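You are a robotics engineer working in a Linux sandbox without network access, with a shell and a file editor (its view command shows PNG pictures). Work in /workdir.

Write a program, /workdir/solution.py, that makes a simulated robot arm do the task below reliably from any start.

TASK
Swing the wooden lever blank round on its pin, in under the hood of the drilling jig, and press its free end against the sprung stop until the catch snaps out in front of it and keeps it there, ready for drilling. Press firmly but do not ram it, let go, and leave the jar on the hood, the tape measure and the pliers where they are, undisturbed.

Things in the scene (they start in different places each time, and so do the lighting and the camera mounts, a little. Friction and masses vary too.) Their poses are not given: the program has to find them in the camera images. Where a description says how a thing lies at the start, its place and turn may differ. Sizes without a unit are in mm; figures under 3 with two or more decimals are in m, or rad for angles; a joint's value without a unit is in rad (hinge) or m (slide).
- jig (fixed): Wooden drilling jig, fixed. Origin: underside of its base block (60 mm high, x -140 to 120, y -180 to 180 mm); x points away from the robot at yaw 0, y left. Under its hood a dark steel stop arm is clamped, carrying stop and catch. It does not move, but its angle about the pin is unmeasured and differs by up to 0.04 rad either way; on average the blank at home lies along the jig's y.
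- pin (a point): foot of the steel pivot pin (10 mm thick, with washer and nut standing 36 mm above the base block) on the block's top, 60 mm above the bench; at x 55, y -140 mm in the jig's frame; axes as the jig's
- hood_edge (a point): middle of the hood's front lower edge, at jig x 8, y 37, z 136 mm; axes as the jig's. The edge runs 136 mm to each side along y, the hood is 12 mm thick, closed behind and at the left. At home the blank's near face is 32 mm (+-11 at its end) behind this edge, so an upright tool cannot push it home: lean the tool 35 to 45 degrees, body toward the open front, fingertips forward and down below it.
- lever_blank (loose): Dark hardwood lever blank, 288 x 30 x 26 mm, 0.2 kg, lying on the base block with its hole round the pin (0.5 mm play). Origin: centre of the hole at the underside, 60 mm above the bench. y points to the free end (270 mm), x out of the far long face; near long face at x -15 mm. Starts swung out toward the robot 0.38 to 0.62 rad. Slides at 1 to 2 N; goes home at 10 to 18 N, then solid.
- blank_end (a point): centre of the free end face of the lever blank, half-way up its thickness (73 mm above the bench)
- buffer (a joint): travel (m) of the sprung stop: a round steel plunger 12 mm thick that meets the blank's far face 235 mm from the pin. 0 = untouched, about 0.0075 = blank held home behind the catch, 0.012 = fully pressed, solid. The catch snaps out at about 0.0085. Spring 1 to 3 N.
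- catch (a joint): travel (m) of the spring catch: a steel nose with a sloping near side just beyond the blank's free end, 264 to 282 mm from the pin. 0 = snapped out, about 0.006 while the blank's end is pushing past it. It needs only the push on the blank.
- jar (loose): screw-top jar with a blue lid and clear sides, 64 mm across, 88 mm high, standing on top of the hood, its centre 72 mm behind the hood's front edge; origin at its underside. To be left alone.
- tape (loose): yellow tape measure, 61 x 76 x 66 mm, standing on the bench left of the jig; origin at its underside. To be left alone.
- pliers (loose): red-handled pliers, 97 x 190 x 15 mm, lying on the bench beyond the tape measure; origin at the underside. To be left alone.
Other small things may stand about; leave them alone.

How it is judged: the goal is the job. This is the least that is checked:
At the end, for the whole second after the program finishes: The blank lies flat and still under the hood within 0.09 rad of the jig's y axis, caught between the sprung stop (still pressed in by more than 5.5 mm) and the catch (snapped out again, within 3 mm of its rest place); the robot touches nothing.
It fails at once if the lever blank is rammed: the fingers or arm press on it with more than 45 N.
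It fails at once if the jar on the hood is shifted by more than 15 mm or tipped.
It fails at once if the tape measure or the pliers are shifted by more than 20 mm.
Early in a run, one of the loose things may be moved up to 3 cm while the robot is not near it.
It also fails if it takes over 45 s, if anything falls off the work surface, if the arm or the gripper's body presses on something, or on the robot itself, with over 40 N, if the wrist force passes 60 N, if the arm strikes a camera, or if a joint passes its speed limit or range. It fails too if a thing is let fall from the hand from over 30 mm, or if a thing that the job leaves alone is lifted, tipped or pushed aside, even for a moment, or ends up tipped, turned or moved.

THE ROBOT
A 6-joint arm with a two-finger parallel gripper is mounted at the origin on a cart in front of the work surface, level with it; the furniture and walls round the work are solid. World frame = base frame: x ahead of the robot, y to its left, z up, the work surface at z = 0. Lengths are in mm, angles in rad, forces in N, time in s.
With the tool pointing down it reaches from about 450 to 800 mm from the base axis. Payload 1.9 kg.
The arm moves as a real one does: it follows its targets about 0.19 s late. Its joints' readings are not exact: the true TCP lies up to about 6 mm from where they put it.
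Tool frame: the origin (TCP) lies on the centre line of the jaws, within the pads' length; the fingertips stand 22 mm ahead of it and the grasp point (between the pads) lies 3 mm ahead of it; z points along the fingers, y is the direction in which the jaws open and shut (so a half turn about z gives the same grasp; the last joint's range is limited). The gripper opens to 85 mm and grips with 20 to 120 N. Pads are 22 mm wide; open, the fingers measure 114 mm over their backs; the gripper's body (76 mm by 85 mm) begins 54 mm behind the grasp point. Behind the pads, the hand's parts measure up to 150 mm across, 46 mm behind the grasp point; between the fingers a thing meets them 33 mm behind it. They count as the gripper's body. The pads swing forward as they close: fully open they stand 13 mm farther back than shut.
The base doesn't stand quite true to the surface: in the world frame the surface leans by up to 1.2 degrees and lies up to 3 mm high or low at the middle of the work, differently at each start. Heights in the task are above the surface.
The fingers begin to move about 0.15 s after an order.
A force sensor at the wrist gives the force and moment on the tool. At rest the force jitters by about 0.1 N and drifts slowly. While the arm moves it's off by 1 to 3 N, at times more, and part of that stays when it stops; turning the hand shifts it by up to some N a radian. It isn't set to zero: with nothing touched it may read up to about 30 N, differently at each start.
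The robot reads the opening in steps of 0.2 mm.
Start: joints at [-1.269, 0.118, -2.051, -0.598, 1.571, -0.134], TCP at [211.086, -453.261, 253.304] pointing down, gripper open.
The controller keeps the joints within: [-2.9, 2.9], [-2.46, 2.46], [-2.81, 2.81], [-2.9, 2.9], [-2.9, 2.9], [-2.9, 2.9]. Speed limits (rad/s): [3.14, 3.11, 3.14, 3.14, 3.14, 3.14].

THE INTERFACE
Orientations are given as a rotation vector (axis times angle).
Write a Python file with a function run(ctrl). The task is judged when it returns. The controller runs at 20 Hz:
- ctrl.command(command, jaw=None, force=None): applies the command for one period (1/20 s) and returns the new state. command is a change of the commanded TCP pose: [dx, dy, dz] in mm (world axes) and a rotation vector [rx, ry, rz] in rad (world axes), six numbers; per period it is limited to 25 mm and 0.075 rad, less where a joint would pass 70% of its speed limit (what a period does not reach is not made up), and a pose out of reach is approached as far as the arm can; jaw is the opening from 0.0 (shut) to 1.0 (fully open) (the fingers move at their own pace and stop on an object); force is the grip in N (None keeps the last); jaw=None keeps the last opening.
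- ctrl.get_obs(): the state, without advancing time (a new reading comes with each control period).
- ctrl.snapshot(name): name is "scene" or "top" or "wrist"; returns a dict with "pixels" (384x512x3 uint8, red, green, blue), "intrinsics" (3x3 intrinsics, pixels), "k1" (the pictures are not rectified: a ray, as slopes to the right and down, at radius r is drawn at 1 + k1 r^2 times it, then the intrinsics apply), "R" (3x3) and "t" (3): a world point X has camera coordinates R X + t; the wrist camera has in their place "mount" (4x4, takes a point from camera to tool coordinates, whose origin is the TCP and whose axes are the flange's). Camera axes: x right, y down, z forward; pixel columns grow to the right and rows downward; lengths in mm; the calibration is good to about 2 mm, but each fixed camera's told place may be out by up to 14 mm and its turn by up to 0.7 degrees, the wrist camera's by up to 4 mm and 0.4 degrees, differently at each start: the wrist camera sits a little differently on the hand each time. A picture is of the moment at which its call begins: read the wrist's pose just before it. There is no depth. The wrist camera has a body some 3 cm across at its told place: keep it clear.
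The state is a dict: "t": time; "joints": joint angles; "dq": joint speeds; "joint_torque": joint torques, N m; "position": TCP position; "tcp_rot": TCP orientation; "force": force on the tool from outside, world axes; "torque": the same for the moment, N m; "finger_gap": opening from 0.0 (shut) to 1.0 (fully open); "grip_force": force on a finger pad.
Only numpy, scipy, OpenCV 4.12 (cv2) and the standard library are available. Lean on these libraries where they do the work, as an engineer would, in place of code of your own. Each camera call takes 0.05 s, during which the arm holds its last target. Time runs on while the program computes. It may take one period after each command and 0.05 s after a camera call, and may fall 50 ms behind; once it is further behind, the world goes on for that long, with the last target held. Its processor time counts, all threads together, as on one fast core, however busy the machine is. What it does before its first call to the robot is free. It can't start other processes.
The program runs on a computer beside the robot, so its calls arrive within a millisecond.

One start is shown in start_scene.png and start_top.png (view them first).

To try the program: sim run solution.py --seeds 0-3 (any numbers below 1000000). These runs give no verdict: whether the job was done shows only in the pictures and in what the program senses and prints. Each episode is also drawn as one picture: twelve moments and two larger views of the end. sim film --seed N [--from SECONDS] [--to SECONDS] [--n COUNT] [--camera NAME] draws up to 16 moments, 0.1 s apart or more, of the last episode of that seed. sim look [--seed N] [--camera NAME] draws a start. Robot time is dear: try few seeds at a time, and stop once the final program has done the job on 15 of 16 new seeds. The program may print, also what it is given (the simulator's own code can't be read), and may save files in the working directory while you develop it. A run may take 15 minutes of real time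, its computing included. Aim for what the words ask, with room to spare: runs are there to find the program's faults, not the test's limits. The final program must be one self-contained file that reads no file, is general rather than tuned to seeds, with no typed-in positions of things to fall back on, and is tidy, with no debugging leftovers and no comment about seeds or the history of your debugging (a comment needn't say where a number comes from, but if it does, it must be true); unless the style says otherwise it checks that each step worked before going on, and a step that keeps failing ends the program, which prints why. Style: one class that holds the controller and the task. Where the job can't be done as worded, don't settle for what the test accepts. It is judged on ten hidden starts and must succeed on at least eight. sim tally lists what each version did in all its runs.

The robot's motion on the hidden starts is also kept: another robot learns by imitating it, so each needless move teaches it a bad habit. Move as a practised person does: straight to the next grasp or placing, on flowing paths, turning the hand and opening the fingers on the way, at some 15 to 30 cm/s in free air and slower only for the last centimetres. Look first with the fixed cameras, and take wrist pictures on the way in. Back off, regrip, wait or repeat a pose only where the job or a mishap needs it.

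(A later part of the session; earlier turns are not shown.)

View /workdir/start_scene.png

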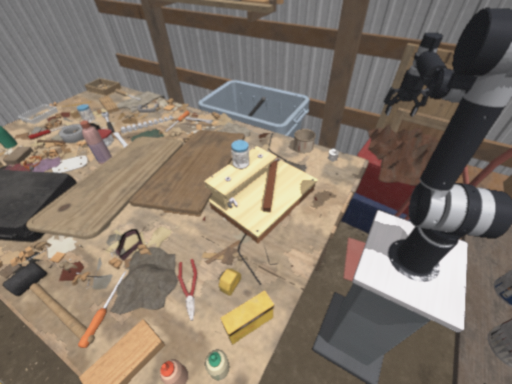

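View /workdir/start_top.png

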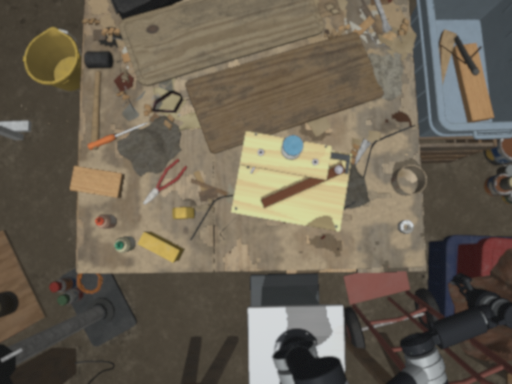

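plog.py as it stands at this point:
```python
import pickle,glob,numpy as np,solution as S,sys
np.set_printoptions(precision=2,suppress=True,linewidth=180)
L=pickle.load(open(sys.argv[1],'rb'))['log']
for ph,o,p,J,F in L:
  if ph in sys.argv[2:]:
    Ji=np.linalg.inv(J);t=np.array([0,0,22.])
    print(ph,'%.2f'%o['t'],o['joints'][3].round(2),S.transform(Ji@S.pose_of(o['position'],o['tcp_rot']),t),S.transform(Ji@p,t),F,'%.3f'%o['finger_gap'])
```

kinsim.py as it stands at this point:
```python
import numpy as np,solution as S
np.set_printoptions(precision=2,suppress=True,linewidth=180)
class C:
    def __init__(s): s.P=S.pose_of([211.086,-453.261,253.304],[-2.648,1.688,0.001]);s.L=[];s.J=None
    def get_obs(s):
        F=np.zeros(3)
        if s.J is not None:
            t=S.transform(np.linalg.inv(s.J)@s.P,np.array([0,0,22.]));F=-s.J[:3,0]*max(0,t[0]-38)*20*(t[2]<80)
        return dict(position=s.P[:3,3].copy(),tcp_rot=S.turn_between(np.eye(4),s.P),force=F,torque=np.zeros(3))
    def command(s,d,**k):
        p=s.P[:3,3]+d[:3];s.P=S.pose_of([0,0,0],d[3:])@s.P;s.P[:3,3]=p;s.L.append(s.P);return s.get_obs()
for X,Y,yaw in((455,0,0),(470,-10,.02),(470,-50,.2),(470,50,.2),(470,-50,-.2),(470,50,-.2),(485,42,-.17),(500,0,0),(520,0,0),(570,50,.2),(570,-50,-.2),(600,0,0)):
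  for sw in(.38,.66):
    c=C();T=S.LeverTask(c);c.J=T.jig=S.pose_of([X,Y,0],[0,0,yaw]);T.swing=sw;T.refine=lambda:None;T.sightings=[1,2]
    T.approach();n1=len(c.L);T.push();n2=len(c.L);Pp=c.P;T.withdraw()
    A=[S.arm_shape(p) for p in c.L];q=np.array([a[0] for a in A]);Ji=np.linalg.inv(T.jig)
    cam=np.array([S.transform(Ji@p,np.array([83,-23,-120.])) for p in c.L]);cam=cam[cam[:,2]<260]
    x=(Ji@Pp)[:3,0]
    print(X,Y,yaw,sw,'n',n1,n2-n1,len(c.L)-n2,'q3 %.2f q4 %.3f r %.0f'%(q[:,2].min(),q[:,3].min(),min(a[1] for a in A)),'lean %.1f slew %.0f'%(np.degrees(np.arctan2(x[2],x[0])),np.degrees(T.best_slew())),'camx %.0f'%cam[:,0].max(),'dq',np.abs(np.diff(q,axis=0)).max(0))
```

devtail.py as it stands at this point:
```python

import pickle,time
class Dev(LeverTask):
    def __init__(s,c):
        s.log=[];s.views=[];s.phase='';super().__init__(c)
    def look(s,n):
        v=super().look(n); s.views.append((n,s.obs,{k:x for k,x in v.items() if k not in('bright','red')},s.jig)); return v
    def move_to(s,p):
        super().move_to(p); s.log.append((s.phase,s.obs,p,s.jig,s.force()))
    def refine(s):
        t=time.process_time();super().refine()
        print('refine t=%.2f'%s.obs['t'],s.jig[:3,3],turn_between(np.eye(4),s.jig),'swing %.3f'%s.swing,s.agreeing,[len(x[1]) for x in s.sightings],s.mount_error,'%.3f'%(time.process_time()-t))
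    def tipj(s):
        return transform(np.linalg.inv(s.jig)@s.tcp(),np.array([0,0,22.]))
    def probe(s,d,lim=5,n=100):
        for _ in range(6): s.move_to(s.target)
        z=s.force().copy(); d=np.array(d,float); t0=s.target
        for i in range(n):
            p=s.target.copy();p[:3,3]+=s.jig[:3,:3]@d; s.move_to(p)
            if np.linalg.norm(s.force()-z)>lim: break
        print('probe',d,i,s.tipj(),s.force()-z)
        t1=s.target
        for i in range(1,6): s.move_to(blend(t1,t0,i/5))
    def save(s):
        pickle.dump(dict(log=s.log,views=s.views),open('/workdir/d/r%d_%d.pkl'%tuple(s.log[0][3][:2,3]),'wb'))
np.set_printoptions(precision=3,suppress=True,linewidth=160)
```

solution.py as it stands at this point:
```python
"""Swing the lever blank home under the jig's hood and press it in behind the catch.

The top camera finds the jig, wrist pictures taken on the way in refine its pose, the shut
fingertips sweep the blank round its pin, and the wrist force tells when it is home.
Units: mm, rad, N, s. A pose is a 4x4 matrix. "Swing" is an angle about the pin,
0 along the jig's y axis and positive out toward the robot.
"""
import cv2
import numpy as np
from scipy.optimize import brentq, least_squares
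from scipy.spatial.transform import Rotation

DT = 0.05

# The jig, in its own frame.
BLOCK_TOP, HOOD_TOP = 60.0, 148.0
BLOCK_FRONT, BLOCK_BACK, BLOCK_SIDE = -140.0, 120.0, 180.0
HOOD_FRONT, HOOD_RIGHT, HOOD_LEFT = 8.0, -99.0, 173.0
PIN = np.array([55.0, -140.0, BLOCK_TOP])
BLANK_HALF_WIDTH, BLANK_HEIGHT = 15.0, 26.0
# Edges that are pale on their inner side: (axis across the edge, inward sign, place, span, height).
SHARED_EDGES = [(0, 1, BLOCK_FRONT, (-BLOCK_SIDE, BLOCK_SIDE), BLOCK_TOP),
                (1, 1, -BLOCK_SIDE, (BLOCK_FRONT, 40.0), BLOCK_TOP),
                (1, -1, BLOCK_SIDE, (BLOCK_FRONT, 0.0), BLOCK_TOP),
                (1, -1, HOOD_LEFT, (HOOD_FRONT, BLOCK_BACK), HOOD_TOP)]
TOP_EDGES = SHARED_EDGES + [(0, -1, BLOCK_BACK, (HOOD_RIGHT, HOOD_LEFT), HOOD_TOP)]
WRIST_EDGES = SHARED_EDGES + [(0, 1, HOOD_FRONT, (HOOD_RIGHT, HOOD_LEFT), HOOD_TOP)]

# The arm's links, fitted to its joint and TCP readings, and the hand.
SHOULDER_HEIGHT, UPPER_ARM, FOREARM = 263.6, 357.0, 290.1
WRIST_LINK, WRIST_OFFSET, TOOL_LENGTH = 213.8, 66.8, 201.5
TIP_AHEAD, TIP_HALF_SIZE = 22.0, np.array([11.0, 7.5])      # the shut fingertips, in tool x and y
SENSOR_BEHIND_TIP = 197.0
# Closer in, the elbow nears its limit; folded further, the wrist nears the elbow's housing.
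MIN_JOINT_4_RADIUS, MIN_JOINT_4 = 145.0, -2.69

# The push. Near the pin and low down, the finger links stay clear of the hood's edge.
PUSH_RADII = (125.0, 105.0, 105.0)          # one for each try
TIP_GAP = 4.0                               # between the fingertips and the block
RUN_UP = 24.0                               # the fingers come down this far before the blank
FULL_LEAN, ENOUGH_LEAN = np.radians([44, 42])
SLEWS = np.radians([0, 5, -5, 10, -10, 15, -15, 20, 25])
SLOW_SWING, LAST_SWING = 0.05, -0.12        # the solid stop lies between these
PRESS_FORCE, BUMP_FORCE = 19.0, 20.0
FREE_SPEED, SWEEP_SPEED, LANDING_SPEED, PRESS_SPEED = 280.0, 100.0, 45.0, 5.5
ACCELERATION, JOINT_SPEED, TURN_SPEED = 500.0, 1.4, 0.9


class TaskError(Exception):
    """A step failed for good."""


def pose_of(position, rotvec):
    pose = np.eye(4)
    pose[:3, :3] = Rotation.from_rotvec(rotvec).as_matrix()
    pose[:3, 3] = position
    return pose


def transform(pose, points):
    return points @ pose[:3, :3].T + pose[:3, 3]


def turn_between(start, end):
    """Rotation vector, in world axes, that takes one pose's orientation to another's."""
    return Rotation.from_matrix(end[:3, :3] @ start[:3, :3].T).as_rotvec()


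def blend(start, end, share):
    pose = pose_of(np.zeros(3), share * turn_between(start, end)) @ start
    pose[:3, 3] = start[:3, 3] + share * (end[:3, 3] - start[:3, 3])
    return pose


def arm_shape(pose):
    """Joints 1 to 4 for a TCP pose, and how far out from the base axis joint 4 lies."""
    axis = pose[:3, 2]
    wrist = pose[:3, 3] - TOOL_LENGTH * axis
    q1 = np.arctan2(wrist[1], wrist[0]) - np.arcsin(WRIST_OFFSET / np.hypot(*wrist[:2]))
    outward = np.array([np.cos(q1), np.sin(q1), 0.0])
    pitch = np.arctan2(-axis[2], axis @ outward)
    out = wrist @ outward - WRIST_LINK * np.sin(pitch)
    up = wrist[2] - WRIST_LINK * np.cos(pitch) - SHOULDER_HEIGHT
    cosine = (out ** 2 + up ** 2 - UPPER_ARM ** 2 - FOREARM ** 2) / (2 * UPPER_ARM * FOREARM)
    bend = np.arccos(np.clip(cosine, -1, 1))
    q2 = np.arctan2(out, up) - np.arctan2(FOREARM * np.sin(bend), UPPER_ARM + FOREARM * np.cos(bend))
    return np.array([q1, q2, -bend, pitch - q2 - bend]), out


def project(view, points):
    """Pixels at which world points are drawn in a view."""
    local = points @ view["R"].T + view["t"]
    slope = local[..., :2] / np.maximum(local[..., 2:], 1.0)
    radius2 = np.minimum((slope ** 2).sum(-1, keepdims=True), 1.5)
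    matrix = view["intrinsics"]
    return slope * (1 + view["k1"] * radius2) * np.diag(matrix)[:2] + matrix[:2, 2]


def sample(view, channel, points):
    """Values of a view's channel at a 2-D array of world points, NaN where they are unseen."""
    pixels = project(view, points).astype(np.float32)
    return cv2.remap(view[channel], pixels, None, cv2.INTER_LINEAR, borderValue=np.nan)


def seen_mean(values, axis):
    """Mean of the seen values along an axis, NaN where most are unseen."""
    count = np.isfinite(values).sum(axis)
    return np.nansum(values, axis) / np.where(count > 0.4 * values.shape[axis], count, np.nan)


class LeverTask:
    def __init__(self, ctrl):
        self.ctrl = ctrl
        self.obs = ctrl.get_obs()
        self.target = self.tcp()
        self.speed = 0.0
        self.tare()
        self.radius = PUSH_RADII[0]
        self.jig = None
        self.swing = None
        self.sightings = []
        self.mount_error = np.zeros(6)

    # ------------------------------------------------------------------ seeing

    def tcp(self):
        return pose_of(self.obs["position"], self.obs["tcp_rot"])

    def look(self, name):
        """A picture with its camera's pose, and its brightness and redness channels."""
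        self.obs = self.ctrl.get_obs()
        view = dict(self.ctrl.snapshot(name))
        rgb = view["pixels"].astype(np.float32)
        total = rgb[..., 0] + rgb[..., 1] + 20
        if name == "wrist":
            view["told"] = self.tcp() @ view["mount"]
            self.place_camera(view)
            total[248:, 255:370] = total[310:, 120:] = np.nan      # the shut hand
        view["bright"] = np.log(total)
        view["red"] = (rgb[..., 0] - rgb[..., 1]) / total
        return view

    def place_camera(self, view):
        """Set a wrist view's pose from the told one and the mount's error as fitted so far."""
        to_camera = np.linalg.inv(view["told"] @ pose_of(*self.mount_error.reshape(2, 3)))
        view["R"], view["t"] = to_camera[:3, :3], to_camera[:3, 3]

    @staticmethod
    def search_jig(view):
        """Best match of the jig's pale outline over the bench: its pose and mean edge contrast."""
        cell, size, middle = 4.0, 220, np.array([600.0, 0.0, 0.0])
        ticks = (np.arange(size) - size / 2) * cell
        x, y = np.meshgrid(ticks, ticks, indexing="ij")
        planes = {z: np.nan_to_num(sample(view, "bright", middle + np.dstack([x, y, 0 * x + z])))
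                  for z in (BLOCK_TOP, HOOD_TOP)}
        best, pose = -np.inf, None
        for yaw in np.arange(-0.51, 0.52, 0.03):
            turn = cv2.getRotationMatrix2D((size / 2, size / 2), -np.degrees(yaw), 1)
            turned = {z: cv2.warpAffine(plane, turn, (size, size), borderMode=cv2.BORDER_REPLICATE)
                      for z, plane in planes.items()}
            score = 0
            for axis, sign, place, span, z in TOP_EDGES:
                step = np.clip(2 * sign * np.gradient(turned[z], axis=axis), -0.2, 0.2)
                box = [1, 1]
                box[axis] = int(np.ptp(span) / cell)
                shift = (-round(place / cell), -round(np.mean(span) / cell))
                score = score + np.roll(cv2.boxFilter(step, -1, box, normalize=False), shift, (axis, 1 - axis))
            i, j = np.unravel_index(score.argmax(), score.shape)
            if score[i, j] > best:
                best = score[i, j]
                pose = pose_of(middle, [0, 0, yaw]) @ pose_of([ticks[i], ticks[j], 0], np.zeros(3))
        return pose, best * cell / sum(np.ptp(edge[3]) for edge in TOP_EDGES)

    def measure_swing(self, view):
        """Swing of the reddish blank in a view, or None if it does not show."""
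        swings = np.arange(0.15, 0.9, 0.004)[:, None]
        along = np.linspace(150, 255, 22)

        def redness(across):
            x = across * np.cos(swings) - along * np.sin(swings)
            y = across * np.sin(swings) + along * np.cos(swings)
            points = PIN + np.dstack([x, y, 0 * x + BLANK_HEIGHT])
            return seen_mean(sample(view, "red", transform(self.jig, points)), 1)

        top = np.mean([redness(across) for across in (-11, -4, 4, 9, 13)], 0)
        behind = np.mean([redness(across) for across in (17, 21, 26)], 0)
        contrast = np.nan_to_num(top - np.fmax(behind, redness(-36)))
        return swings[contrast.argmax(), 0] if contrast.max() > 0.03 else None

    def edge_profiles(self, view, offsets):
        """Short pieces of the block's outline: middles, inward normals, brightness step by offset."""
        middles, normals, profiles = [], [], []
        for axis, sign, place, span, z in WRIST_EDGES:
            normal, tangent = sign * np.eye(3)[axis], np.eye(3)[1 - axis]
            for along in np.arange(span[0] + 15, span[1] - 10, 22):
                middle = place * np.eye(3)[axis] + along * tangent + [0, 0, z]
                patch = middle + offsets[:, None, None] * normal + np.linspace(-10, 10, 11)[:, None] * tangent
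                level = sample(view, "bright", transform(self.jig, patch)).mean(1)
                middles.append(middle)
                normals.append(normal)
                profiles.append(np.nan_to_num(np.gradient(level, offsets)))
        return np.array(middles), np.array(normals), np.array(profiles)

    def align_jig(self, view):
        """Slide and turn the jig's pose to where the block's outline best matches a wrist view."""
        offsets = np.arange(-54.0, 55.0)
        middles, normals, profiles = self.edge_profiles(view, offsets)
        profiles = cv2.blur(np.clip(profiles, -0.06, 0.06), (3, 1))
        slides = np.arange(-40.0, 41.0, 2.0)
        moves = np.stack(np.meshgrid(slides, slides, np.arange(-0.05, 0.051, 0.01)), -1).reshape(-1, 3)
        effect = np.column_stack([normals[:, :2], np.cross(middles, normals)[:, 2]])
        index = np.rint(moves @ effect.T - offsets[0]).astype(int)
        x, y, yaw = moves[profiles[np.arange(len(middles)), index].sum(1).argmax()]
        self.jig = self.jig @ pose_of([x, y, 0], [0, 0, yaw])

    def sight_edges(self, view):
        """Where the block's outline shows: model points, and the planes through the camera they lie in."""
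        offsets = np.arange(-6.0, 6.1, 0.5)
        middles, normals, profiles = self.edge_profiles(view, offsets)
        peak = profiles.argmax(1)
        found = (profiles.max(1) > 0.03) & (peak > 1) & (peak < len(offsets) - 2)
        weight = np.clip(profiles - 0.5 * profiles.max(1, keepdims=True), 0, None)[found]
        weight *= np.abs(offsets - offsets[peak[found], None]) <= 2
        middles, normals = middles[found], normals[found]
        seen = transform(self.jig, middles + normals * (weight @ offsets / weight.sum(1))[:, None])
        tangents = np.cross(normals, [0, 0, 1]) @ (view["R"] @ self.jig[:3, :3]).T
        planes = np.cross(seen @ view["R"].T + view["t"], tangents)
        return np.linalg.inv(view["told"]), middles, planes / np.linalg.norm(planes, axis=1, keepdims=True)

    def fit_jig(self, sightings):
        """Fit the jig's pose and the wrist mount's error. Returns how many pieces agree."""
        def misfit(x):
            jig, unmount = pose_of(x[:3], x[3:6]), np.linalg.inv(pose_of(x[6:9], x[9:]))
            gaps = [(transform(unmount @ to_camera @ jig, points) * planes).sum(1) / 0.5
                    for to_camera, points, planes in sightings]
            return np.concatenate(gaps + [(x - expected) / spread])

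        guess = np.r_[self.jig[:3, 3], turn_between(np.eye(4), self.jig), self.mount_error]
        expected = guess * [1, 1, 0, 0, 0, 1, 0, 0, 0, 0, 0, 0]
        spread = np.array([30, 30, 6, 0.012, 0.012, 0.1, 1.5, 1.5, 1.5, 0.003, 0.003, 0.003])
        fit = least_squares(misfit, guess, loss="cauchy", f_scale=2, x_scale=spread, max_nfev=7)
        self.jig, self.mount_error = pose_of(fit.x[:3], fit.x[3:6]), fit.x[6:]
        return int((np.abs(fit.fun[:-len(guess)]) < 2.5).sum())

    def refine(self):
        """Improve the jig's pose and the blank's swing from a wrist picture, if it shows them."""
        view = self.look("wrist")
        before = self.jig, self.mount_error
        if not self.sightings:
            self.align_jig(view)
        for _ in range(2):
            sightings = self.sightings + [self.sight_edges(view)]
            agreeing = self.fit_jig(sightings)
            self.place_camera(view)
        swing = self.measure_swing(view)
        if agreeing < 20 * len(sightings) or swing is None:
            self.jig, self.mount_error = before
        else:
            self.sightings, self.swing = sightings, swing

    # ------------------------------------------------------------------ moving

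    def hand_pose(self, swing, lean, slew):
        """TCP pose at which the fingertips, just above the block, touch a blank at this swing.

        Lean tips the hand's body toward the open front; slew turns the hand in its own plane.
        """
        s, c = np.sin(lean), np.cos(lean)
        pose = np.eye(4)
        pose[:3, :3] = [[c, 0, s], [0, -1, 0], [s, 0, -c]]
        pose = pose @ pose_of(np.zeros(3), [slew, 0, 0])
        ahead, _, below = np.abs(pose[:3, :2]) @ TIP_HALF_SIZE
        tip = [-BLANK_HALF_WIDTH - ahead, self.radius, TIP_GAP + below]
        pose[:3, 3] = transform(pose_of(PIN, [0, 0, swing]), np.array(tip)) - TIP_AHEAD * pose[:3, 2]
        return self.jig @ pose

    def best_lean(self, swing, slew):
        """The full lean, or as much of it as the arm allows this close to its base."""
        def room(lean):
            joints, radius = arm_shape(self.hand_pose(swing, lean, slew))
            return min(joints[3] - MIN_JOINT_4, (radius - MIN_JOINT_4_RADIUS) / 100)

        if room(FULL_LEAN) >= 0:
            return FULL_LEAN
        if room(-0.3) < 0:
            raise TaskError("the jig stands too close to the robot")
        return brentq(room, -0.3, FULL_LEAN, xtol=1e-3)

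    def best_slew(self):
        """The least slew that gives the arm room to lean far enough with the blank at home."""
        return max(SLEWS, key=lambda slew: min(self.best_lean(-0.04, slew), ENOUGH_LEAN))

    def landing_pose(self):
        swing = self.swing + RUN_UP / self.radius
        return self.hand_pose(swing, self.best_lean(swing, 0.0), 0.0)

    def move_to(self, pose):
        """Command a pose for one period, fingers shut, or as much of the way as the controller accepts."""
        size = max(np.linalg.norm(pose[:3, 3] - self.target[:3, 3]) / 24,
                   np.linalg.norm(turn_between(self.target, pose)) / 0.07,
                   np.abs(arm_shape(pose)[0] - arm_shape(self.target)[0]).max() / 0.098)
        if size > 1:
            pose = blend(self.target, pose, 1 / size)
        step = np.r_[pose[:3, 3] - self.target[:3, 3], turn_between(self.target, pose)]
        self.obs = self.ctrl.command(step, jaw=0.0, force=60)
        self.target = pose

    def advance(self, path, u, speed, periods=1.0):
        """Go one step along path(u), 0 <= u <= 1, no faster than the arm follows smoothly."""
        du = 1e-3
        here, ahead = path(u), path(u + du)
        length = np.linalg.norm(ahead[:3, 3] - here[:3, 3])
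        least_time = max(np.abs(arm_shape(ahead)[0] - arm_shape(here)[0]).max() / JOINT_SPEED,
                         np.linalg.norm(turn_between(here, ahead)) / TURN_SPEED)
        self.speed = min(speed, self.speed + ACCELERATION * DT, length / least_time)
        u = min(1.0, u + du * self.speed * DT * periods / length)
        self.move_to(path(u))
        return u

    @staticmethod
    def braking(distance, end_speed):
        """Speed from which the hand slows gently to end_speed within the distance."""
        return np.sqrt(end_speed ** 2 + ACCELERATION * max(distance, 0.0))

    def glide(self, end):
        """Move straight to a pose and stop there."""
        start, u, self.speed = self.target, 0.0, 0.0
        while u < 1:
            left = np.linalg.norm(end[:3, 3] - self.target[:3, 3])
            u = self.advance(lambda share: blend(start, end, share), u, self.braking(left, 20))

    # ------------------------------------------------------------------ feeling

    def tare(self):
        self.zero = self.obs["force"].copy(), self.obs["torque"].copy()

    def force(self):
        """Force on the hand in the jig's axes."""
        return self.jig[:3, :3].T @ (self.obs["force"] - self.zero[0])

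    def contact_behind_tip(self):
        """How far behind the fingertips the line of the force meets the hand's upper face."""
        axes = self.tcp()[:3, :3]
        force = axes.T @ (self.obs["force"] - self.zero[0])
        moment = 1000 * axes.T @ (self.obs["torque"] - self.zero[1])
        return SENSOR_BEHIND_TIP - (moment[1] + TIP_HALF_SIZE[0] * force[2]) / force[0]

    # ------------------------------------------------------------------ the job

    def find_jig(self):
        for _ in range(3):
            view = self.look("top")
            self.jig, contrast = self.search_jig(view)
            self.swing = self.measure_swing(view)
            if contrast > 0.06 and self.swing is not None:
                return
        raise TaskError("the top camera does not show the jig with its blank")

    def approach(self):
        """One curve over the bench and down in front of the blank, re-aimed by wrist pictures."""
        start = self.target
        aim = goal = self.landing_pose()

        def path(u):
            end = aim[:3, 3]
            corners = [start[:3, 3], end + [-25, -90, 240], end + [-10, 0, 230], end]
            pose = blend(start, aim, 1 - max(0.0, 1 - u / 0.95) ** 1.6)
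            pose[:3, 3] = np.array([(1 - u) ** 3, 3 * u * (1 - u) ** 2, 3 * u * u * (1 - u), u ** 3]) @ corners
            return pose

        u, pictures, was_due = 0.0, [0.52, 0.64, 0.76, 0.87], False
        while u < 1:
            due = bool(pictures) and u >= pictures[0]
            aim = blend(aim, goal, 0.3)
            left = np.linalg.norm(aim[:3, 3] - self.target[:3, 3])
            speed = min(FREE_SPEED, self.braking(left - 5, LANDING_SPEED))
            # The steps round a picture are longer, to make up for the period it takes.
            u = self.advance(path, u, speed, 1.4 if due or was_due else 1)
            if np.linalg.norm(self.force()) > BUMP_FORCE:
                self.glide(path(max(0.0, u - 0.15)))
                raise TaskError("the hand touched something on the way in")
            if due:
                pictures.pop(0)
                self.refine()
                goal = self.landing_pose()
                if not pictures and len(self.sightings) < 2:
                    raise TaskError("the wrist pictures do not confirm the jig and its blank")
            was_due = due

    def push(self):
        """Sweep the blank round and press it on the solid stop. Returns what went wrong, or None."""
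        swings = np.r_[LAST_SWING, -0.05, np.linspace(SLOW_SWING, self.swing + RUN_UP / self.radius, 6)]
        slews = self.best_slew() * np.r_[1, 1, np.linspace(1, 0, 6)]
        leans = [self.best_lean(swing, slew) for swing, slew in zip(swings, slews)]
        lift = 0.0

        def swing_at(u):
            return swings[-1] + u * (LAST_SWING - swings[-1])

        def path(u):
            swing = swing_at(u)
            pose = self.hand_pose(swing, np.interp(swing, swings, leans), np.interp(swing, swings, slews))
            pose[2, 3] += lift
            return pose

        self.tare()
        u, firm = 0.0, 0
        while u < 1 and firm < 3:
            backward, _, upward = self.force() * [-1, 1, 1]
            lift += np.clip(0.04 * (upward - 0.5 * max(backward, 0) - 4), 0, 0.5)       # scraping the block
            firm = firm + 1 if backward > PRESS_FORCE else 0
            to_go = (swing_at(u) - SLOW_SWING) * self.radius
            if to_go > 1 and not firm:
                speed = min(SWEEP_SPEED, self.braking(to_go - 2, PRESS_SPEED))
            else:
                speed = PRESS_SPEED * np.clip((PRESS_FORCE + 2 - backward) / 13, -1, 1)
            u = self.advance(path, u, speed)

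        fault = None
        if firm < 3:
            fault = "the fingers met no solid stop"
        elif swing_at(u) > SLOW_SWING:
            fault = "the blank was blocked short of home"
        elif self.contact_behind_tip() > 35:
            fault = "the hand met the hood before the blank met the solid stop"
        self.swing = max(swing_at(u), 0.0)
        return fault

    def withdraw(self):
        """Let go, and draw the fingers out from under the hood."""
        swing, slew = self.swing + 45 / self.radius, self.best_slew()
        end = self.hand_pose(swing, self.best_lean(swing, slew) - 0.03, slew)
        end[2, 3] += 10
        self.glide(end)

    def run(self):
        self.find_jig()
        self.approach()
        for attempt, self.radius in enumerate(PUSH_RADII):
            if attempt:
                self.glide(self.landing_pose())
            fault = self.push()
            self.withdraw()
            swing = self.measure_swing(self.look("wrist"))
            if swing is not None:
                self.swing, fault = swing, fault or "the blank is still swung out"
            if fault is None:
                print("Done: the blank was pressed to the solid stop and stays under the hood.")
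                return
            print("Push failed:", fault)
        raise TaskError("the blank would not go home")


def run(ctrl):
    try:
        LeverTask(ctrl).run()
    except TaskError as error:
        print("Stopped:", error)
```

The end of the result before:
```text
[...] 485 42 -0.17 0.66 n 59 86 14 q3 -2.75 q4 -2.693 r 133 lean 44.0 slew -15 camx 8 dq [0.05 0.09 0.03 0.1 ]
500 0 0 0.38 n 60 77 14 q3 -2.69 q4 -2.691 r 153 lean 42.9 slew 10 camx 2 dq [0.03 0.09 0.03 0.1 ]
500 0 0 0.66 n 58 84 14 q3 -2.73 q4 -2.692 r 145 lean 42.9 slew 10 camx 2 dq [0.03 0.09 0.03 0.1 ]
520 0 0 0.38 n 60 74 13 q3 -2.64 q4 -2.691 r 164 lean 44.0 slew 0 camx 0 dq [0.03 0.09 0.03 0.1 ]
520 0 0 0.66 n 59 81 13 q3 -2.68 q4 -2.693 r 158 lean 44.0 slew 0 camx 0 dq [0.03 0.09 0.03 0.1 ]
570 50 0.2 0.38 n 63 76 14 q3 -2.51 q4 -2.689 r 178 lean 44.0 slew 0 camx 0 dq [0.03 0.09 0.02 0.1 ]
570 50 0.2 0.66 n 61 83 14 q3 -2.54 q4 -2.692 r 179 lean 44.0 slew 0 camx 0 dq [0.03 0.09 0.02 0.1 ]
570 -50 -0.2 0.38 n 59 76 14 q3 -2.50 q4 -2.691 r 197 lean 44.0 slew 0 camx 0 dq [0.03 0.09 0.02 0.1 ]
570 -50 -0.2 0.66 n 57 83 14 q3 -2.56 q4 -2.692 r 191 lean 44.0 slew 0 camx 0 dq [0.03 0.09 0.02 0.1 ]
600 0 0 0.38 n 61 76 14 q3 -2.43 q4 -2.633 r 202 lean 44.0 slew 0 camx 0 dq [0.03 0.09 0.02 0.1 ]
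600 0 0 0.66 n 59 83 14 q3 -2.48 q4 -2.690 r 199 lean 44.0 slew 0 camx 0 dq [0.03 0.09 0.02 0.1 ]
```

```bash
cd /workdir; cat >> devtail.py <<'E'
class Dev2(Dev):
    def approach(s): s.phase='app';print('top',s.jig[:3,3],s.swing);super().approach()
    def push(s):
        s.phase='push';t=s.obs['t'];r=super().push();s.pressed=s.tcp();x=(np.linalg.inv(s.jig)@s.pressed)[:3,0]
        print('push %.2f-%.2f'%(t,s.obs['t']),r,'tip',s.tipj(),'lean %.1f slew %.0f'%(np.degrees(np.arctan2(x[2],x[0])),np.degrees(s.best_slew())),'behind %.0f'%s.contact_behind_tip(),s.force(),'q4min %.3f'%min(l[1]['joints'][3] for l in s.log))
        s.phase='out';return r
def low(s):
    P=np.linalg.inv(s.jig)@s.tcp();return s.tipj()[2]-np.abs(P[2,:2])@TIP_HALF_SIZE-60
E
cat > t2.py <<'E'
def run(ctrl):
    s=Dev2(ctrl)
    try:
        s.run();s.phase='probe'
        p=s.pressed.copy();p[:3,3]-=5*s.jig[:3,0];s.glide(p)
        s.probe([0,0,-.25],3);print('  low corner at touch %.1f'%[low_ for low_ in [s.tl]][0])
        s.probe([0,0,.35],3,50)
        s.withdraw()
    except TaskError as e: print('ERR',e)
    finally: s.save()
E
sed -i "s/        print('probe',d,i/        s.tl=low(s);print('probe',d,i/" devtail.py
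cat solution.py devtail.py t2.py > dev.py; sim run dev.py --seeds 0,2,3; ls d/r*
```

```text
seed 0: stopped at 1.75 s: the program stopped with an error, or used up its computing time (1.75 s)
  peaks (forces smoothed over 0.04 s; joint_speed as a share of its limit): {'wrist_N': 0.59, 'joint_speed': 0.43}
  printed:
    Traceback (most recent call last):
      File "/workdir/dev.py", line 496, in run
        s.run();s.phase='probe'
        ~~~~~^^
      File "/workdir/dev.py", line 438, in run
        self.approach()
        ~~~~~~~~~~~~~^^
      File "/workdir/dev.py", line 486, in approach
        def approach(s): s.phase='app';print('top',s.jig[:3,3],s.swing);super().approach()
                                                                        ~~~~~~~~~~~~~~~~^^
      File "/workdir/dev.py", line 384, in approach
        self.refine()
        ~~~~~~~~~~~^^
      File "/workdir/dev.py", line 470, in refine
        print('refine t=%.2f'%s.obs['t'],s.jig[:3,3],turn_between(np.eye(4),s.jig),'swing %.3f'%s.swing,s.agreeing,[len(x[1]) for x in s.sightings],s.mount_error,'%.3f'%(time.process_time()-t))
                                                                                                        ^^^^^^^^^^
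    AttributeError: 'Dev2' object has no attribute 'agreeing'
    top [521.82  -40.594   0.   ] 0.5540000000000004
seed 2: stopped at 2.00 s: the program stopped with an error, or used up its computing time (2.0 s)
  peaks (forces smoothed over 0.04 s; joint_speed as a share of its limit): {'wrist_N': 0.57, 'joint_speed': 0.4}
  printed:
    Traceback (most recent call last):
      File "/workdir/dev.py", line 496, in run
        s.run();s.phase='probe'
        ~~~~~^^
      File "/workdir/dev.py", line 438, in run
        self.approach()
        ~~~~~~~~~~~~~^^
      File "/workdir/dev.py", line 486, in approach
        def approach(s): s.phase='app';print('top',s.jig[:3,3],s.swing);super().approach()
                                                                        ~~~~~~~~~~~~~~~~^^
      File "/workdir/dev.py", line 384, in approach
        self.refine()
        ~~~~~~~~~~~^^
      File "/workdir/dev.py", line 470, in refine
        print('refine t=%.2f'%s.obs['t'],s.jig[:3,3],turn_between(np.eye(4),s.jig),'swing %.3f'%s.swing,s.agreeing,[len(x[1]) for x in s.sightings],s.mount_error,'%.3f'%(time.process_time()-t))
                                                                                                        ^^^^^^^^^^
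    AttributeError: 'Dev2' object has no attribute 'agreeing'
    top [491.603  52.25    0.   ] 0.39000000000000024
seed 3: stopped at 1.75 s: the program stopped with an error, or used up its computing time (1.75 s)
  peaks (forces smoothed over 0.04 s; joint_speed as a share of its limit): {'wrist_N': 0.71, 'joint_speed': 0.36}
  printed:
    Traceback (most recent call last):
      File "/workdir/dev.py", line 496, in run
        s.run();s.phase='probe'
        ~~~~~^^
      File "/workdir/dev.py", line 438, in run
        self.approach()
        ~~~~~~~~~~~~~^^
      File "/workdir/dev.py", line 486, in approach
        def approach(s): s.phase='app';print('top',s.jig[:3,3],s.swing);super().approach()
                                                                        ~~~~~~~~~~~~~~~~^^
      File "/workdir/dev.py", line 384, in approach
        self.refine()
        ~~~~~~~~~~~^^
      File "/workdir/dev.py", line 470, in refine
        print('refine t=%.2f'%s.obs['t'],s.jig[:3,3],turn_between(np.eye(4),s.jig),'swing %.3f'%s.swing,s.agreeing,[len(x[1]) for x in s.sightings],s.mount_error,'%.3f'%(time.process_time()-t))
                                                                                                        ^^^^^^^^^^
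    AttributeError: 'Dev2' object has no attribute 'agreeing'
    top [464.724 -16.141   0.   ] 0.40600000000000025
seed 0 drawn, picture: /workdir/pics/film_18_0.png
seed 2 drawn, picture: /workdir/pics/film_18_2.png
seed 3 drawn, picture: /workdir/pics/film_18_3.png
3 run
d/r464_-16.pkl
d/r491_52.pkl
d/r521_-40.pkl
d/r554_3.pkl
```

```bash
cd /workdir; sed -i "s/^    def refine(s):/    def fit_jig(s,x):\n        s.agreeing=super().fit_jig(x);return s.agreeing\n    def refine(s):/" devtail.py
cat solution.py devtail.py t2.py > dev.py; sim run dev.py --seeds 0,2,3; python3 plog.py d/r464_-16.pkl push out
```

```text
seed 0: ran (3.85 s)
  peaks (forces smoothed over 0.04 s; joint_speed as a share of its limit): {'wrist_N': 1.09, 'joint_speed': 0.47}
  printed:
    top [521.82  -40.594   0.   ] 0.5540000000000004
    refine t=1.70 [521.82  -40.594   0.   ] [ 0.    0.   -0.21] swing 0.554 15 [] [0. 0. 0. 0. 0. 0.] 0.097
    refine t=1.90 [521.82  -40.594   0.   ] [ 0.    0.   -0.21] swing 0.554 13 [] [0. 0. 0. 0. 0. 0.] 0.103
    refine t=2.20 [521.82  -40.594   0.   ] [ 0.    0.   -0.21] swing 0.554 13 [] [0. 0. 0. 0. 0. 0.] 0.074
    refine t=2.50 [521.82  -40.594   0.   ] [ 0.    0.   -0.21] swing 0.554 13 [] [0. 0. 0. 0. 0. 0.] 0.074
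    ERR the wrist pictures do not confirm the jig and its blank
seed 2: ran (4.15 s)
  peaks (forces smoothed over 0.04 s; joint_speed as a share of its limit): {'wrist_N': 1.09, 'joint_speed': 0.47}
  printed:
    top [491.603  52.25    0.   ] 0.39000000000000024
    refine t=1.95 [491.603  52.25    0.   ] [ 0.    0.   -0.18] swing 0.390 14 [] [0. 0. 0. 0. 0. 0.] 0.103
    refine t=2.15 [491.603  52.25    0.   ] [ 0.    0.   -0.18] swing 0.390 15 [] [0. 0. 0. 0. 0. 0.] 0.091
    refine t=2.50 [491.603  52.25    0.   ] [ 0.    0.   -0.18] swing 0.390 13 [] [0. 0. 0. 0. 0. 0.] 0.071
    refine t=2.80 [491.603  52.25    0.   ] [ 0.    0.   -0.18] swing 0.390 12 [] [0. 0. 0. 0. 0. 0.] 0.074
    ERR the wrist pictures do not confirm the jig and its blank
seed 3: ran (3.85 s)
  peaks (forces smoothed over 0.04 s; joint_speed as a share of its limit): {'wrist_N': 0.98, 'joint_speed': 0.48}
  printed:
    top [464.724 -16.141   0.   ] 0.40600000000000025
    refine t=1.70 [464.724 -16.141   0.   ] [0.   0.   0.06] swing 0.406 17 [] [0. 0. 0. 0. 0. 0.] 0.096
    refine t=1.90 [464.724 -16.141   0.   ] [0.   0.   0.06] swing 0.406 17 [] [0. 0. 0. 0. 0. 0.] 0.082
    refine t=2.15 [464.724 -16.141   0.   ] [0.   0.   0.06] swing 0.406 18 [] [0. 0. 0. 0. 0. 0.] 0.078
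    refine t=2.50 [464.724 -16.141   0.   ] [0.   0.   0.06] swing 0.406 12 [] [0. 0. 0. 0. 0. 0.] 0.092
    ERR the wrist pictures do not confirm the jig and its blank
seed 0 drawn, picture: /workdir/pics/film_21_0.png
seed 2 drawn, picture: /workdir/pics/film_21_2.png
seed 3 drawn, picture: /workdir/pics/film_21_3.png
3 run
```

```bash
cd /workdir; cat > show.py <<'E'
import pickle,sys,cv2,numpy as np
rows=[]
for f in sys.argv[1:]:
    V=[v[2]['pixels'][:,:,::-1] for v in pickle.load(open(f,'rb'))['views'] if v[0]=='wrist'][:4]
    rows.append(cv2.hconcat(V))
cv2.imwrite('z.png',cv2.vconcat(rows))
E
python3 show.py d/r464_-16.pkl d/r491_52.pkl d/r521_-40.pkl; grep -n "def refine" -A16 dev.py | tail -22
```

View /workdir/z.png

```text
258-        else:
259-            self.sightings, self.swing = sightings, swing
260-
261-    # ------------------------------------------------------------------ moving
--
470:    def refine(s):
471-        t=time.process_time();super().refine()
472-        print('refine t=%.2f'%s.obs['t'],s.jig[:3,3],turn_between(np.eye(4),s.jig),'swing %.3f'%s.swing,s.agreeing,[len(x[1]) for x in s.sightings],s.mount_error,'%.3f'%(time.process_time()-t))
473-    def tipj(s):
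474-        return transform(np.linalg.inv(s.jig)@s.tcp(),np.array([0,0,22.]))
475-    def probe(s,d,lim=5,n=100):
476-        for _ in range(6): s.move_to(s.target)
477-        z=s.force().copy(); d=np.array(d,float); t0=s.target
478-        for i in range(n):
479-            p=s.target.copy();p[:3,3]+=s.jig[:3,:3]@d; s.move_to(p)
480-            if np.linalg.norm(s.force()-z)>lim: break
481-        s.tl=low(s);print('probe',d,i,s.tipj(),s.force()-z)
482-        t1=s.target
483-        for i in range(1,6): s.move_to(blend(t1,t0,i/5))
484-    def save(s):
485-        pickle.dump(dict(log=s.log,views=s.views),open('/workdir/d/r%d_%d.pkl'%tuple(s.log[0][3][:2,3]),'wb'))
486-np.set_printoptions(precision=3,suppress=True,linewidth=160)
```

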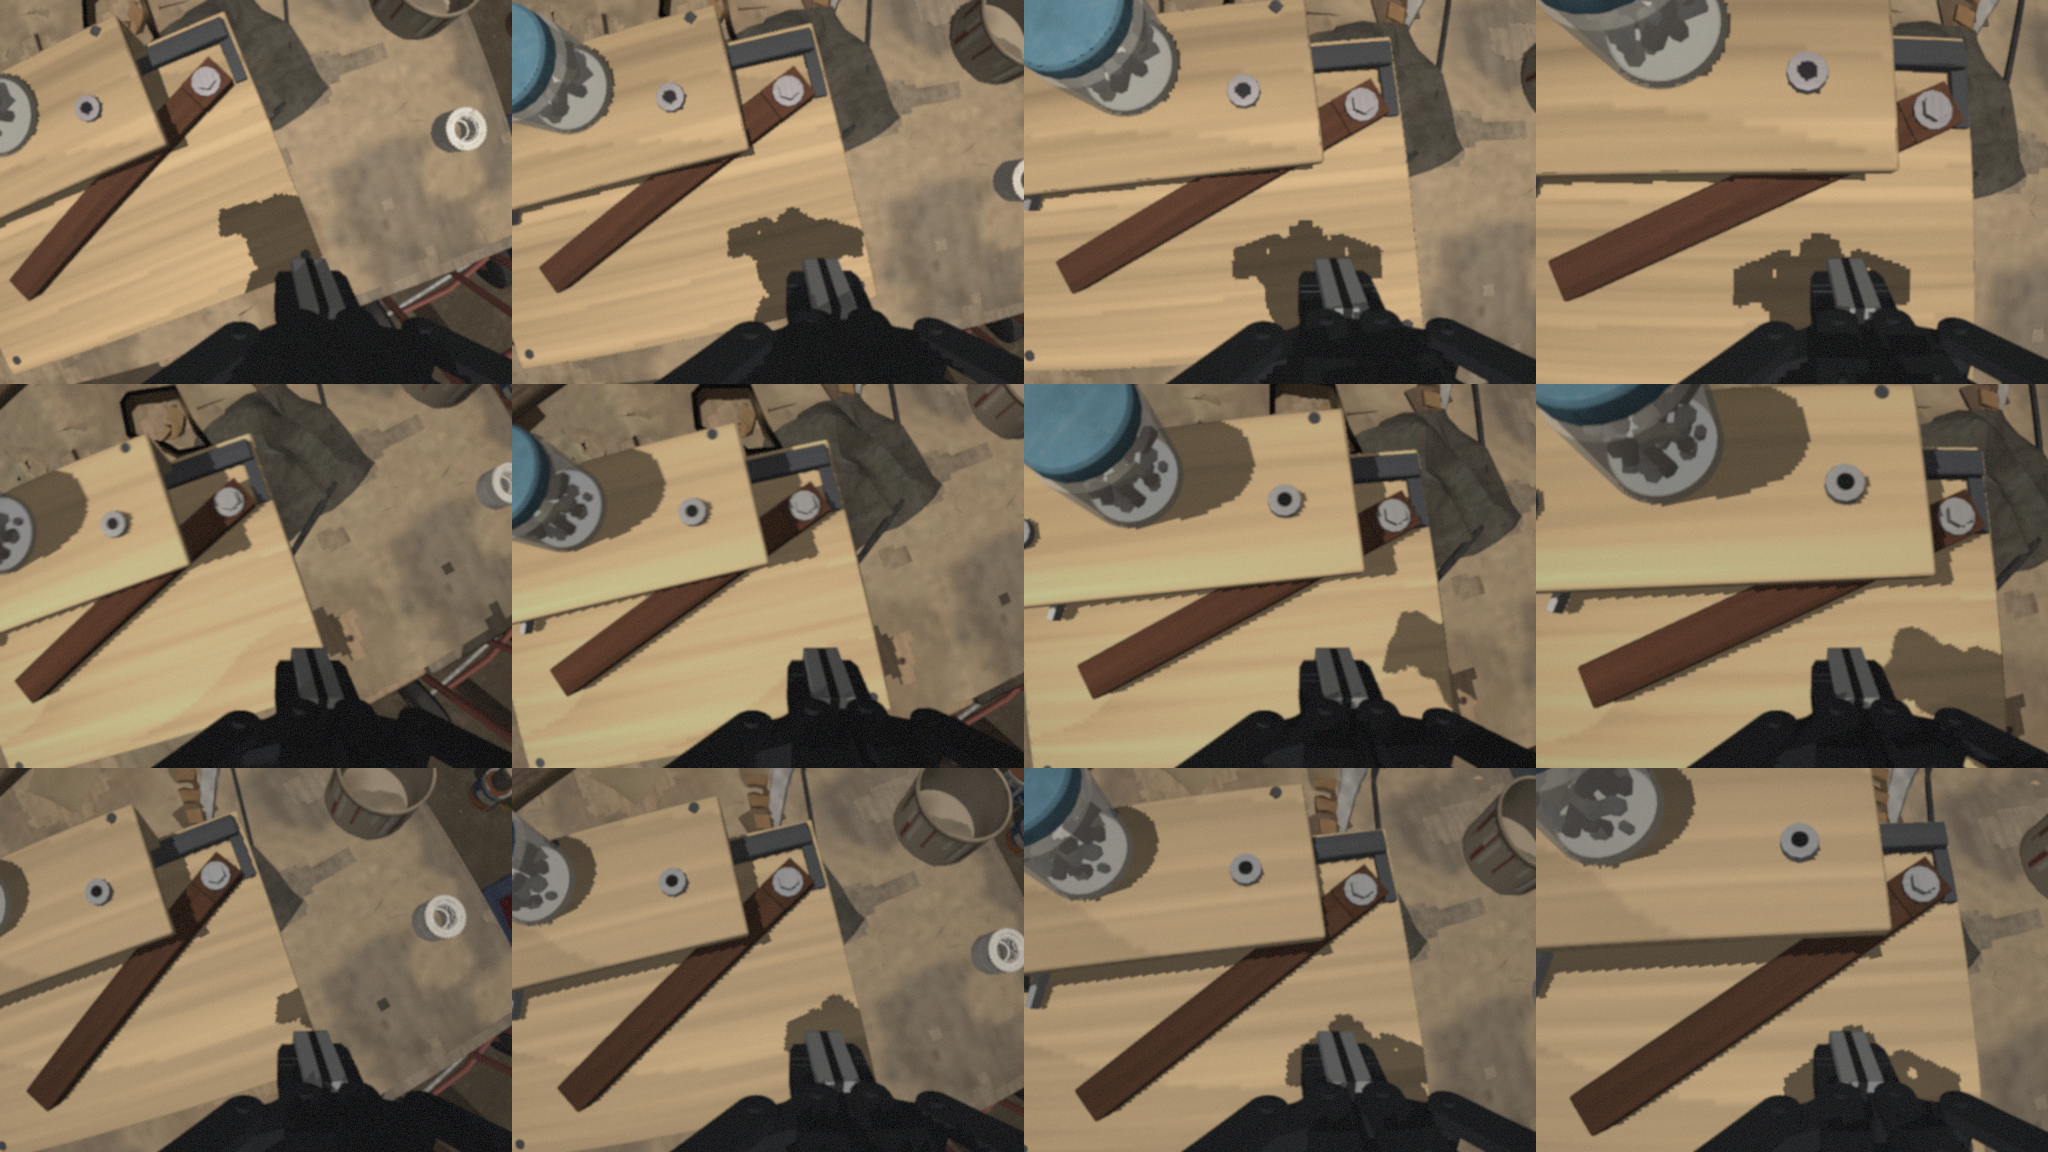

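```bash
cd /workdir; python3 - <<'E'
s=open('solution.py').read()
def rep(a,b):
    global s
    assert s.count(a)==1,a
    s=s.replace(a,b)
a=s.index('SHARED_EDGES = ');b=s.index("# The arm's links")
s=s[:a]+'''OUTLINE = [(0, 1, BLOCK_FRONT, (-BLOCK_SIDE, BLOCK_SIDE), BLOCK_TOP),
           (1, 1, -BLOCK_SIDE, (BLOCK_FRONT, 40.0), BLOCK_TOP),
           (1, -1, BLOCK_SIDE, (BLOCK_FRONT, 0.0), BLOCK_TOP),
           (1, -1, HOOD_LEFT, (HOOD_FRONT, BLOCK_BACK), HOOD_TOP),
           (0, -1, BLOCK_BACK, (HOOD_RIGHT, HOOD_LEFT), HOOD_TOP)]
INNER_EDGES = [(0, 1, HOOD_FRONT, (HOOD_RIGHT, HOOD_LEFT), HOOD_TOP),
               (1, 1, HOOD_RIGHT, (HOOD_FRONT, BLOCK_BACK), HOOD_TOP)]

'''+s[b:]
s=s.replace('TOP_EDGES','OUTLINE').replace('WRIST_EDGES','OUTLINE + INNER_EDGES')
rep("agreeing < 20 *","agreeing < 14 *")
open('solution.py','w').write(s)
E
cat > off2.py <<'E'
import pickle,glob,numpy as np,sys,time
import solution as S
np.set_printoptions(precision=3,suppress=True,linewidth=180)
class C:
    def get_obs(s): return s.o
    def snapshot(s,n): return s.v
for f in sys.argv[1:]:
    V=pickle.load(open(f,'rb'))['views'];c=C();c.o,c.v=V[0][1:3];T=S.LeverTask(c);T.find_jig();print(f,T.jig[:3,3],T.swing)
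    for n,c.o,c.v,_ in V[1:5]:
        t=time.time();T.refine();print('  ',T.jig[:3,3],S.turn_between(np.eye(4),T.jig),'%.3f'%T.swing,[len(x[1]) for x in T.sightings],T.mount_error,'z home %.1f'%S.transform(T.jig,np.array([40,-15,60]))[2],'%.3f'%(time.time()-t))
    M=np.linalg.inv(S.pose_of(*T.mount_error.reshape(2,3)))
    P=np.vstack([x[1] for x in T.sightings]);g=np.concatenate([(S.transform(M@a@T.jig,p)*n).sum(1) for a,p,n in T.sightings])
    print('   ',[(e[2],int(k.sum()),np.median(g[k]).round(2),g[k].std().round(2)) for e in S.OUTLINE+S.INNER_EDGES for k in [(P[:,e[0]]==e[2])&(P[:,2]==e[4])] if k.any()].__repr__().replace('np.float64',''))
E
python3 off2.py d/r*.pkl
```

```text
d/r464_-16.pkl [464.724 -16.141   0.   ] 0.40600000000000025
   [464.223  -9.507 -10.56 ] [-0.006  0.01   0.021] 0.410 [23] [-0.021  0.017 -0.377  0.    -0.001 -0.   ] z home 49.1 0.086
   [466.793 -11.848 -10.44 ] [-0.004  0.01   0.018] 0.414 [23, 27] [ 0.476 -2.674 -0.401  0.002  0.001 -0.   ] z home 49.2 0.045
   [469.158 -11.951 -10.235] [-0.002  0.01   0.018] 0.414 [23, 27, 27] [ 0.091 -5.036 -0.497  0.002  0.001  0.   ] z home 49.4 0.046
   [471.123 -12.068  -9.936] [-0.003  0.008  0.018] 0.410 [23, 27, 27, 17] [-0.507 -6.41  -0.666  0.003  0.002  0.   ] z home 49.8 0.043
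    [(-140.0, 16, (0.05), (0.28)), (-180.0, 20, (0.07), (0.67)), (180.0, 1, (-2.63), (0.0)), (120.0, 11, (0.41), (0.45)), (8.0, 30, (0.02), (0.29)), (-99.0, 16, (0.05), (1.25))]
d/r491_52.pkl [491.603  52.25    0.   ] 0.39000000000000024
   [478.767  43.435 -12.843] [-0.006  0.029 -0.18 ] 0.386 [22] [-0.024 -0.006 -0.378  0.    -0.001 -0.   ] z home 46.1 0.072
   [492.224  37.889 -12.554] [-0.002  0.024 -0.181] 0.386 [22, 24] [ -0.988 -13.052  -0.868   0.002  -0.002   0.002] z home 46.5 0.043
   [496.242  37.66  -11.25 ] [ 0.004  0.019 -0.181] 0.386 [22, 24, 21] [ -1.587 -16.329  -1.075   0.002  -0.002   0.002] z home 48.0 0.045
   [497.566  37.574 -10.391] [ 0.005  0.014 -0.181] 0.386 [22, 24, 21, 22] [ -1.957 -17.057  -1.175   0.003  -0.002   0.002] z home 49.0 0.049
    [(-140.0, 3, (-0.25), (0.42)), (-180.0, 17, (-0.03), (0.66)), (120.0, 18, (0.33), (1.91)), (8.0, 35, (0.08), (0.21)), (-99.0, 16, (-0.02), (0.5))]
d/r521_-40.pkl [521.82  -40.594   0.   ] 0.5540000000000004
   [511.345 -44.622  -6.063] [-0.001  0.038 -0.211] 0.554 [24] [-0.02  -0.014 -0.304  0.001 -0.001 -0.   ] z home 52.5 0.089
   [515.161 -47.089  -5.787] [-0.001  0.033 -0.211] 0.554 [24, 23] [-0.185 -2.822 -0.43   0.004  0.     0.001] z home 52.9 0.048
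   [523.18  -48.201  -3.973] [ 0.006  0.028 -0.211] 0.558 [24, 23, 24] [ -1.328 -10.091  -0.904   0.004  -0.003   0.002] z home 54.8 0.052
   [525.194 -48.598  -3.513] [ 0.006  0.027 -0.212] 0.554 [24, 23, 24, 17] [ -2.08  -11.922  -1.113   0.004  -0.002   0.001] z home 55.3 0.051
    [(-140.0, 6, (-0.06), (0.33)), (-180.0, 19, (0.04), (0.44)), (120.0, 17, (0.3), (0.76)), (8.0, 30, (0.12), (0.55)), (-99.0, 16, (-0.07), (0.64))]
d/r554_3.pkl [554.563   3.929   0.   ] 0.4780000000000003
   [565.753 -15.609  -0.824] [0.002 0.006 0.175] 0.486 [40] [-0.003 -0.006 -0.051  0.     0.    -0.   ] z home 58.9 0.081
   [567.499 -18.845  -1.984] [-0.002  0.013  0.174] 0.486 [40, 41] [ 1.18  -1.678  0.277  0.003  0.003 -0.   ] z home 57.5 0.045
   [567.325 -19.098  -2.151] [-0.002  0.014  0.174] 0.482 [40, 41, 34] [ 1.486 -1.597  0.369  0.003  0.003 -0.   ] z home 57.3 0.047
   [567.362 -18.993  -2.174] [-0.001  0.014  0.174] 0.486 [40, 41, 34, 24] [ 2.001 -1.726  0.433  0.002  0.002 -0.   ] z home 57.3 0.049
    [(-140.0, 23, (0.16), (0.25)), (-180.0, 23, (-0.17), (0.11)), (180.0, 24, (-0.14), (0.17)), (173.0, 10, (0.18), (0.14)), (120.0, 3, (3.58), (0.03)), (8.0, 46, (-0.07), (0.07)), (-99.0, 10, (0.06), (0.13))]
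```

```bash
cd /workdir; python3 - <<'E'
s=open('solution.py').read()
def rep(a,b):
    global s
    assert s.count(a)==1,a
    s=s.replace(a,b)
rep("BLOCK_FRONT, BLOCK_BACK, BLOCK_SIDE = -140.0, 120.0, 180.0","BLOCK_FRONT, BLOCK_SIDE = -140.0, 180.0")
rep("HOOD_FRONT, HOOD_RIGHT, HOOD_LEFT = 8.0, -99.0, 173.0","HOOD_FRONT, HOOD_BACK, HOOD_RIGHT, HOOD_LEFT = 8.0, 116.0, -99.0, 173.0")
s=s.replace("BLOCK_BACK","HOOD_BACK")
rep('''            gaps = [(transform(unmount @ to_camera @ jig, points) * planes).sum(1) / 0.5
                    for to_camera, points, planes in sightings]
            return np.concatenate(gaps + [(x - expected) / spread])
''','''            gaps = np.concatenate([(transform(unmount @ to_camera @ jig, points) * planes).sum(1)
                                   for to_camera, points, planes in sightings])
            return np.r_[2 * np.sign(gaps) * np.sqrt(np.log1p(gaps ** 2)), (x - expected) / spread]   # Cauchy loss
''')
rep('loss="cauchy", f_scale=2, x_scale=spread, max_nfev=7','x_scale=spread, max_nfev=5')
rep("< 2.5).sum()","< 2).sum()")
open('solution.py','w').write(s)
E
for b in 115.0 116.0 117.0; do sed -i "s/= 8.0, 11..., -99/= 8.0, $b, -99/" solution.py; echo == $b; python3 off2.py d/r*.pkl | awk 'NR%6==5||NR%6==0'; done
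```

```text
== 115.0
   [467.785  -9.651  -3.808] [ 0.008 -0.02   0.022] 0.422 [27, 26, 27, 16] [-0.068 -0.371 -0.292  0.001  0.002  0.   ] z home 56.9 0.064
    [(-140.0, 16, (-0.05), (0.26)), (-180.0, 22, (0.2), (0.54)), (180.0, 2, (0.24), (0.16)), (115.0, 11, (-0.03), (0.47)), (8.0, 30, (0.02), (0.24)), (-99.0, 15, (-0.07), (1.31))]
   [485.321  40.568  -4.888] [ 0.009 -0.006 -0.179] 0.402 [22, 24, 23, 21] [-0.018 -2.815 -0.496  0.002  0.004  0.001] z home 55.2 0.059
    [(-140.0, 2, (-0.06), (0.22)), (-180.0, 17, (0.06), (0.4)), (180.0, 5, (-0.08), (0.5)), (115.0, 17, (0.23), (1.5)), (8.0, 33, (0.01), (0.18)), (-99.0, 16, (-0.1), (0.33))]
   [516.955 -46.576   0.908] [ 0.011  0.    -0.207] 0.562 [24, 23, 22, 17] [-0.113 -1.65  -0.073  0.003  0.002  0.001] z home 60.7 0.062
    [(-140.0, 6, (-0.15), (0.53)), (-180.0, 19, (-0.13), (0.42)), (115.0, 15, (0.09), (0.28)), (8.0, 30, (0.07), (0.53)), (-99.0, 16, (-0.03), (0.48))]
   [567.151 -18.829  -2.369] [-0.001  0.014  0.174] 0.486 [43, 42, 35, 24] [ 1.657 -1.56   0.584  0.002  0.002 -0.   ] z home 57.1 0.052
    [(-140.0, 23, (0.15), (0.28)), (-180.0, 23, (-0.18), (0.12)), (180.0, 24, (-0.15), (0.17)), (173.0, 10, (0.19), (0.14)), (115.0, 8, (-0.1), (0.64)), (8.0, 46, (-0.07), (0.06)), (-99.0, 10, (0.02), (0.14))]
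== 116.0
   [468.244 -10.381  -4.883] [ 0.005 -0.014  0.02 ] 0.422 [27, 26, 26, 16] [-0.07  -1.165 -0.448  0.002  0.002  0.   ] z home 55.6 0.048
    [(-140.0, 16, (-0.01), (0.31)), (-180.0, 21, (0.17), (0.55)), (180.0, 2, (-0.02), (0.06)), (116.0, 11, (0.14), (0.49)), (8.0, 30, (0.01), (0.24)), (-99.0, 15, (-0.01), (1.27))]
   [485.205  40.39   -5.321] [ 0.008 -0.002 -0.181] 0.402 [22, 24, 23, 21] [-0.037 -3.092 -0.552  0.002  0.004  0.001] z home 54.6 0.062
    [(-140.0, 2, (0.08), (0.25)), (-180.0, 17, (-0.07), (0.39)), (180.0, 5, (-0.04), (0.4)), (116.0, 17, (0.07), (1.23)), (8.0, 33, (0.04), (0.25)), (-99.0, 16, (-0.12), (0.38))]
   [517.662 -47.284  -0.212] [ 0.008  0.005 -0.209] 0.566 [24, 23, 23, 17] [-0.371 -2.511 -0.32   0.004  0.002  0.001] z home 59.4 0.056
    [(-140.0, 6, (-0.13), (0.41)), (-180.0, 19, (-0.15), (0.41)), (116.0, 16, (0.13), (0.29)), (8.0, 30, (0.08), (0.54)), (-99.0, 16, (-0.12), (0.49))]
   [567.111 -18.802  -2.504] [-0.001  0.015  0.174] 0.486 [43, 42, 35, 24] [ 1.885 -1.458  0.634  0.003  0.002 -0.   ] z home 56.9 0.060
    [(-140.0, 23, (0.21), (0.27)), (-180.0, 23, (-0.16), (0.11)), (180.0, 24, (-0.14), (0.19)), (173.0, 10, (0.12), (0.13)), (116.0, 8, (0.4), (0.66)), (8.0, 46, (-0.07), (0.07)), (-99.0, 10, (-0.13), (0.14))]
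== 117.0
   [468.5   -11.054  -5.88 ] [ 0.003 -0.01   0.019] 0.422 [27, 26, 26, 17] [-0.02  -1.83  -0.569  0.003  0.003  0.001] z home 54.5 0.054
    [(-140.0, 16, (0.05), (0.41)), (-180.0, 21, (0.09), (0.55)), (180.0, 2, (-0.28), (0.02)), (117.0, 11, (0.35), (0.5)), (8.0, 30, (-0.01), (0.27)), (-99.0, 16, (0.06), (1.2))]
   [484.754  39.757  -6.096] [ 0.007  0.006 -0.182] 0.398 [22, 23, 23, 21] [-0.022 -3.629 -0.644  0.003  0.005  0.   ] z home 53.6 0.055
    [(-140.0, 2, (0.55), (0.06)), (-180.0, 17, (-0.14), (0.42)), (180.0, 5, (-0.17), (0.31)), (117.0, 16, (0.38), (1.25)), (8.0, 33, (0.07), (0.3)), (-99.0, 16, (-0.17), (0.49))]
   [518.276 -47.773  -1.135] [ 0.006  0.009 -0.21 ] 0.562 [24, 23, 24, 18] [-0.59  -3.219 -0.523  0.005  0.002  0.001] z home 58.4 0.055
    [(-140.0, 6, (-0.06), (0.32)), (-180.0, 19, (-0.1), (0.4)), (117.0, 18, (0.21), (0.86)), (8.0, 30, (0.07), (0.55)), (-99.0, 16, (-0.17), (0.54))]
   [567.078 -18.797  -2.548] [-0.001  0.015  0.174] 0.486 [43, 42, 35, 24] [ 1.955 -1.408  0.643  0.003  0.001 -0.001] z home 56.8 0.055
    [(-140.0, 23, (0.24), (0.27)), (-180.0, 23, (-0.15), (0.11)), (180.0, 24, (-0.16), (0.2)), (173.0, 10, (0.1), (0.14)), (117.0, 8, (1.06), (0.62)), (8.0, 46, (-0.06), (0.07)), (-99.0, 10, (-0.18), (0.14))]
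```

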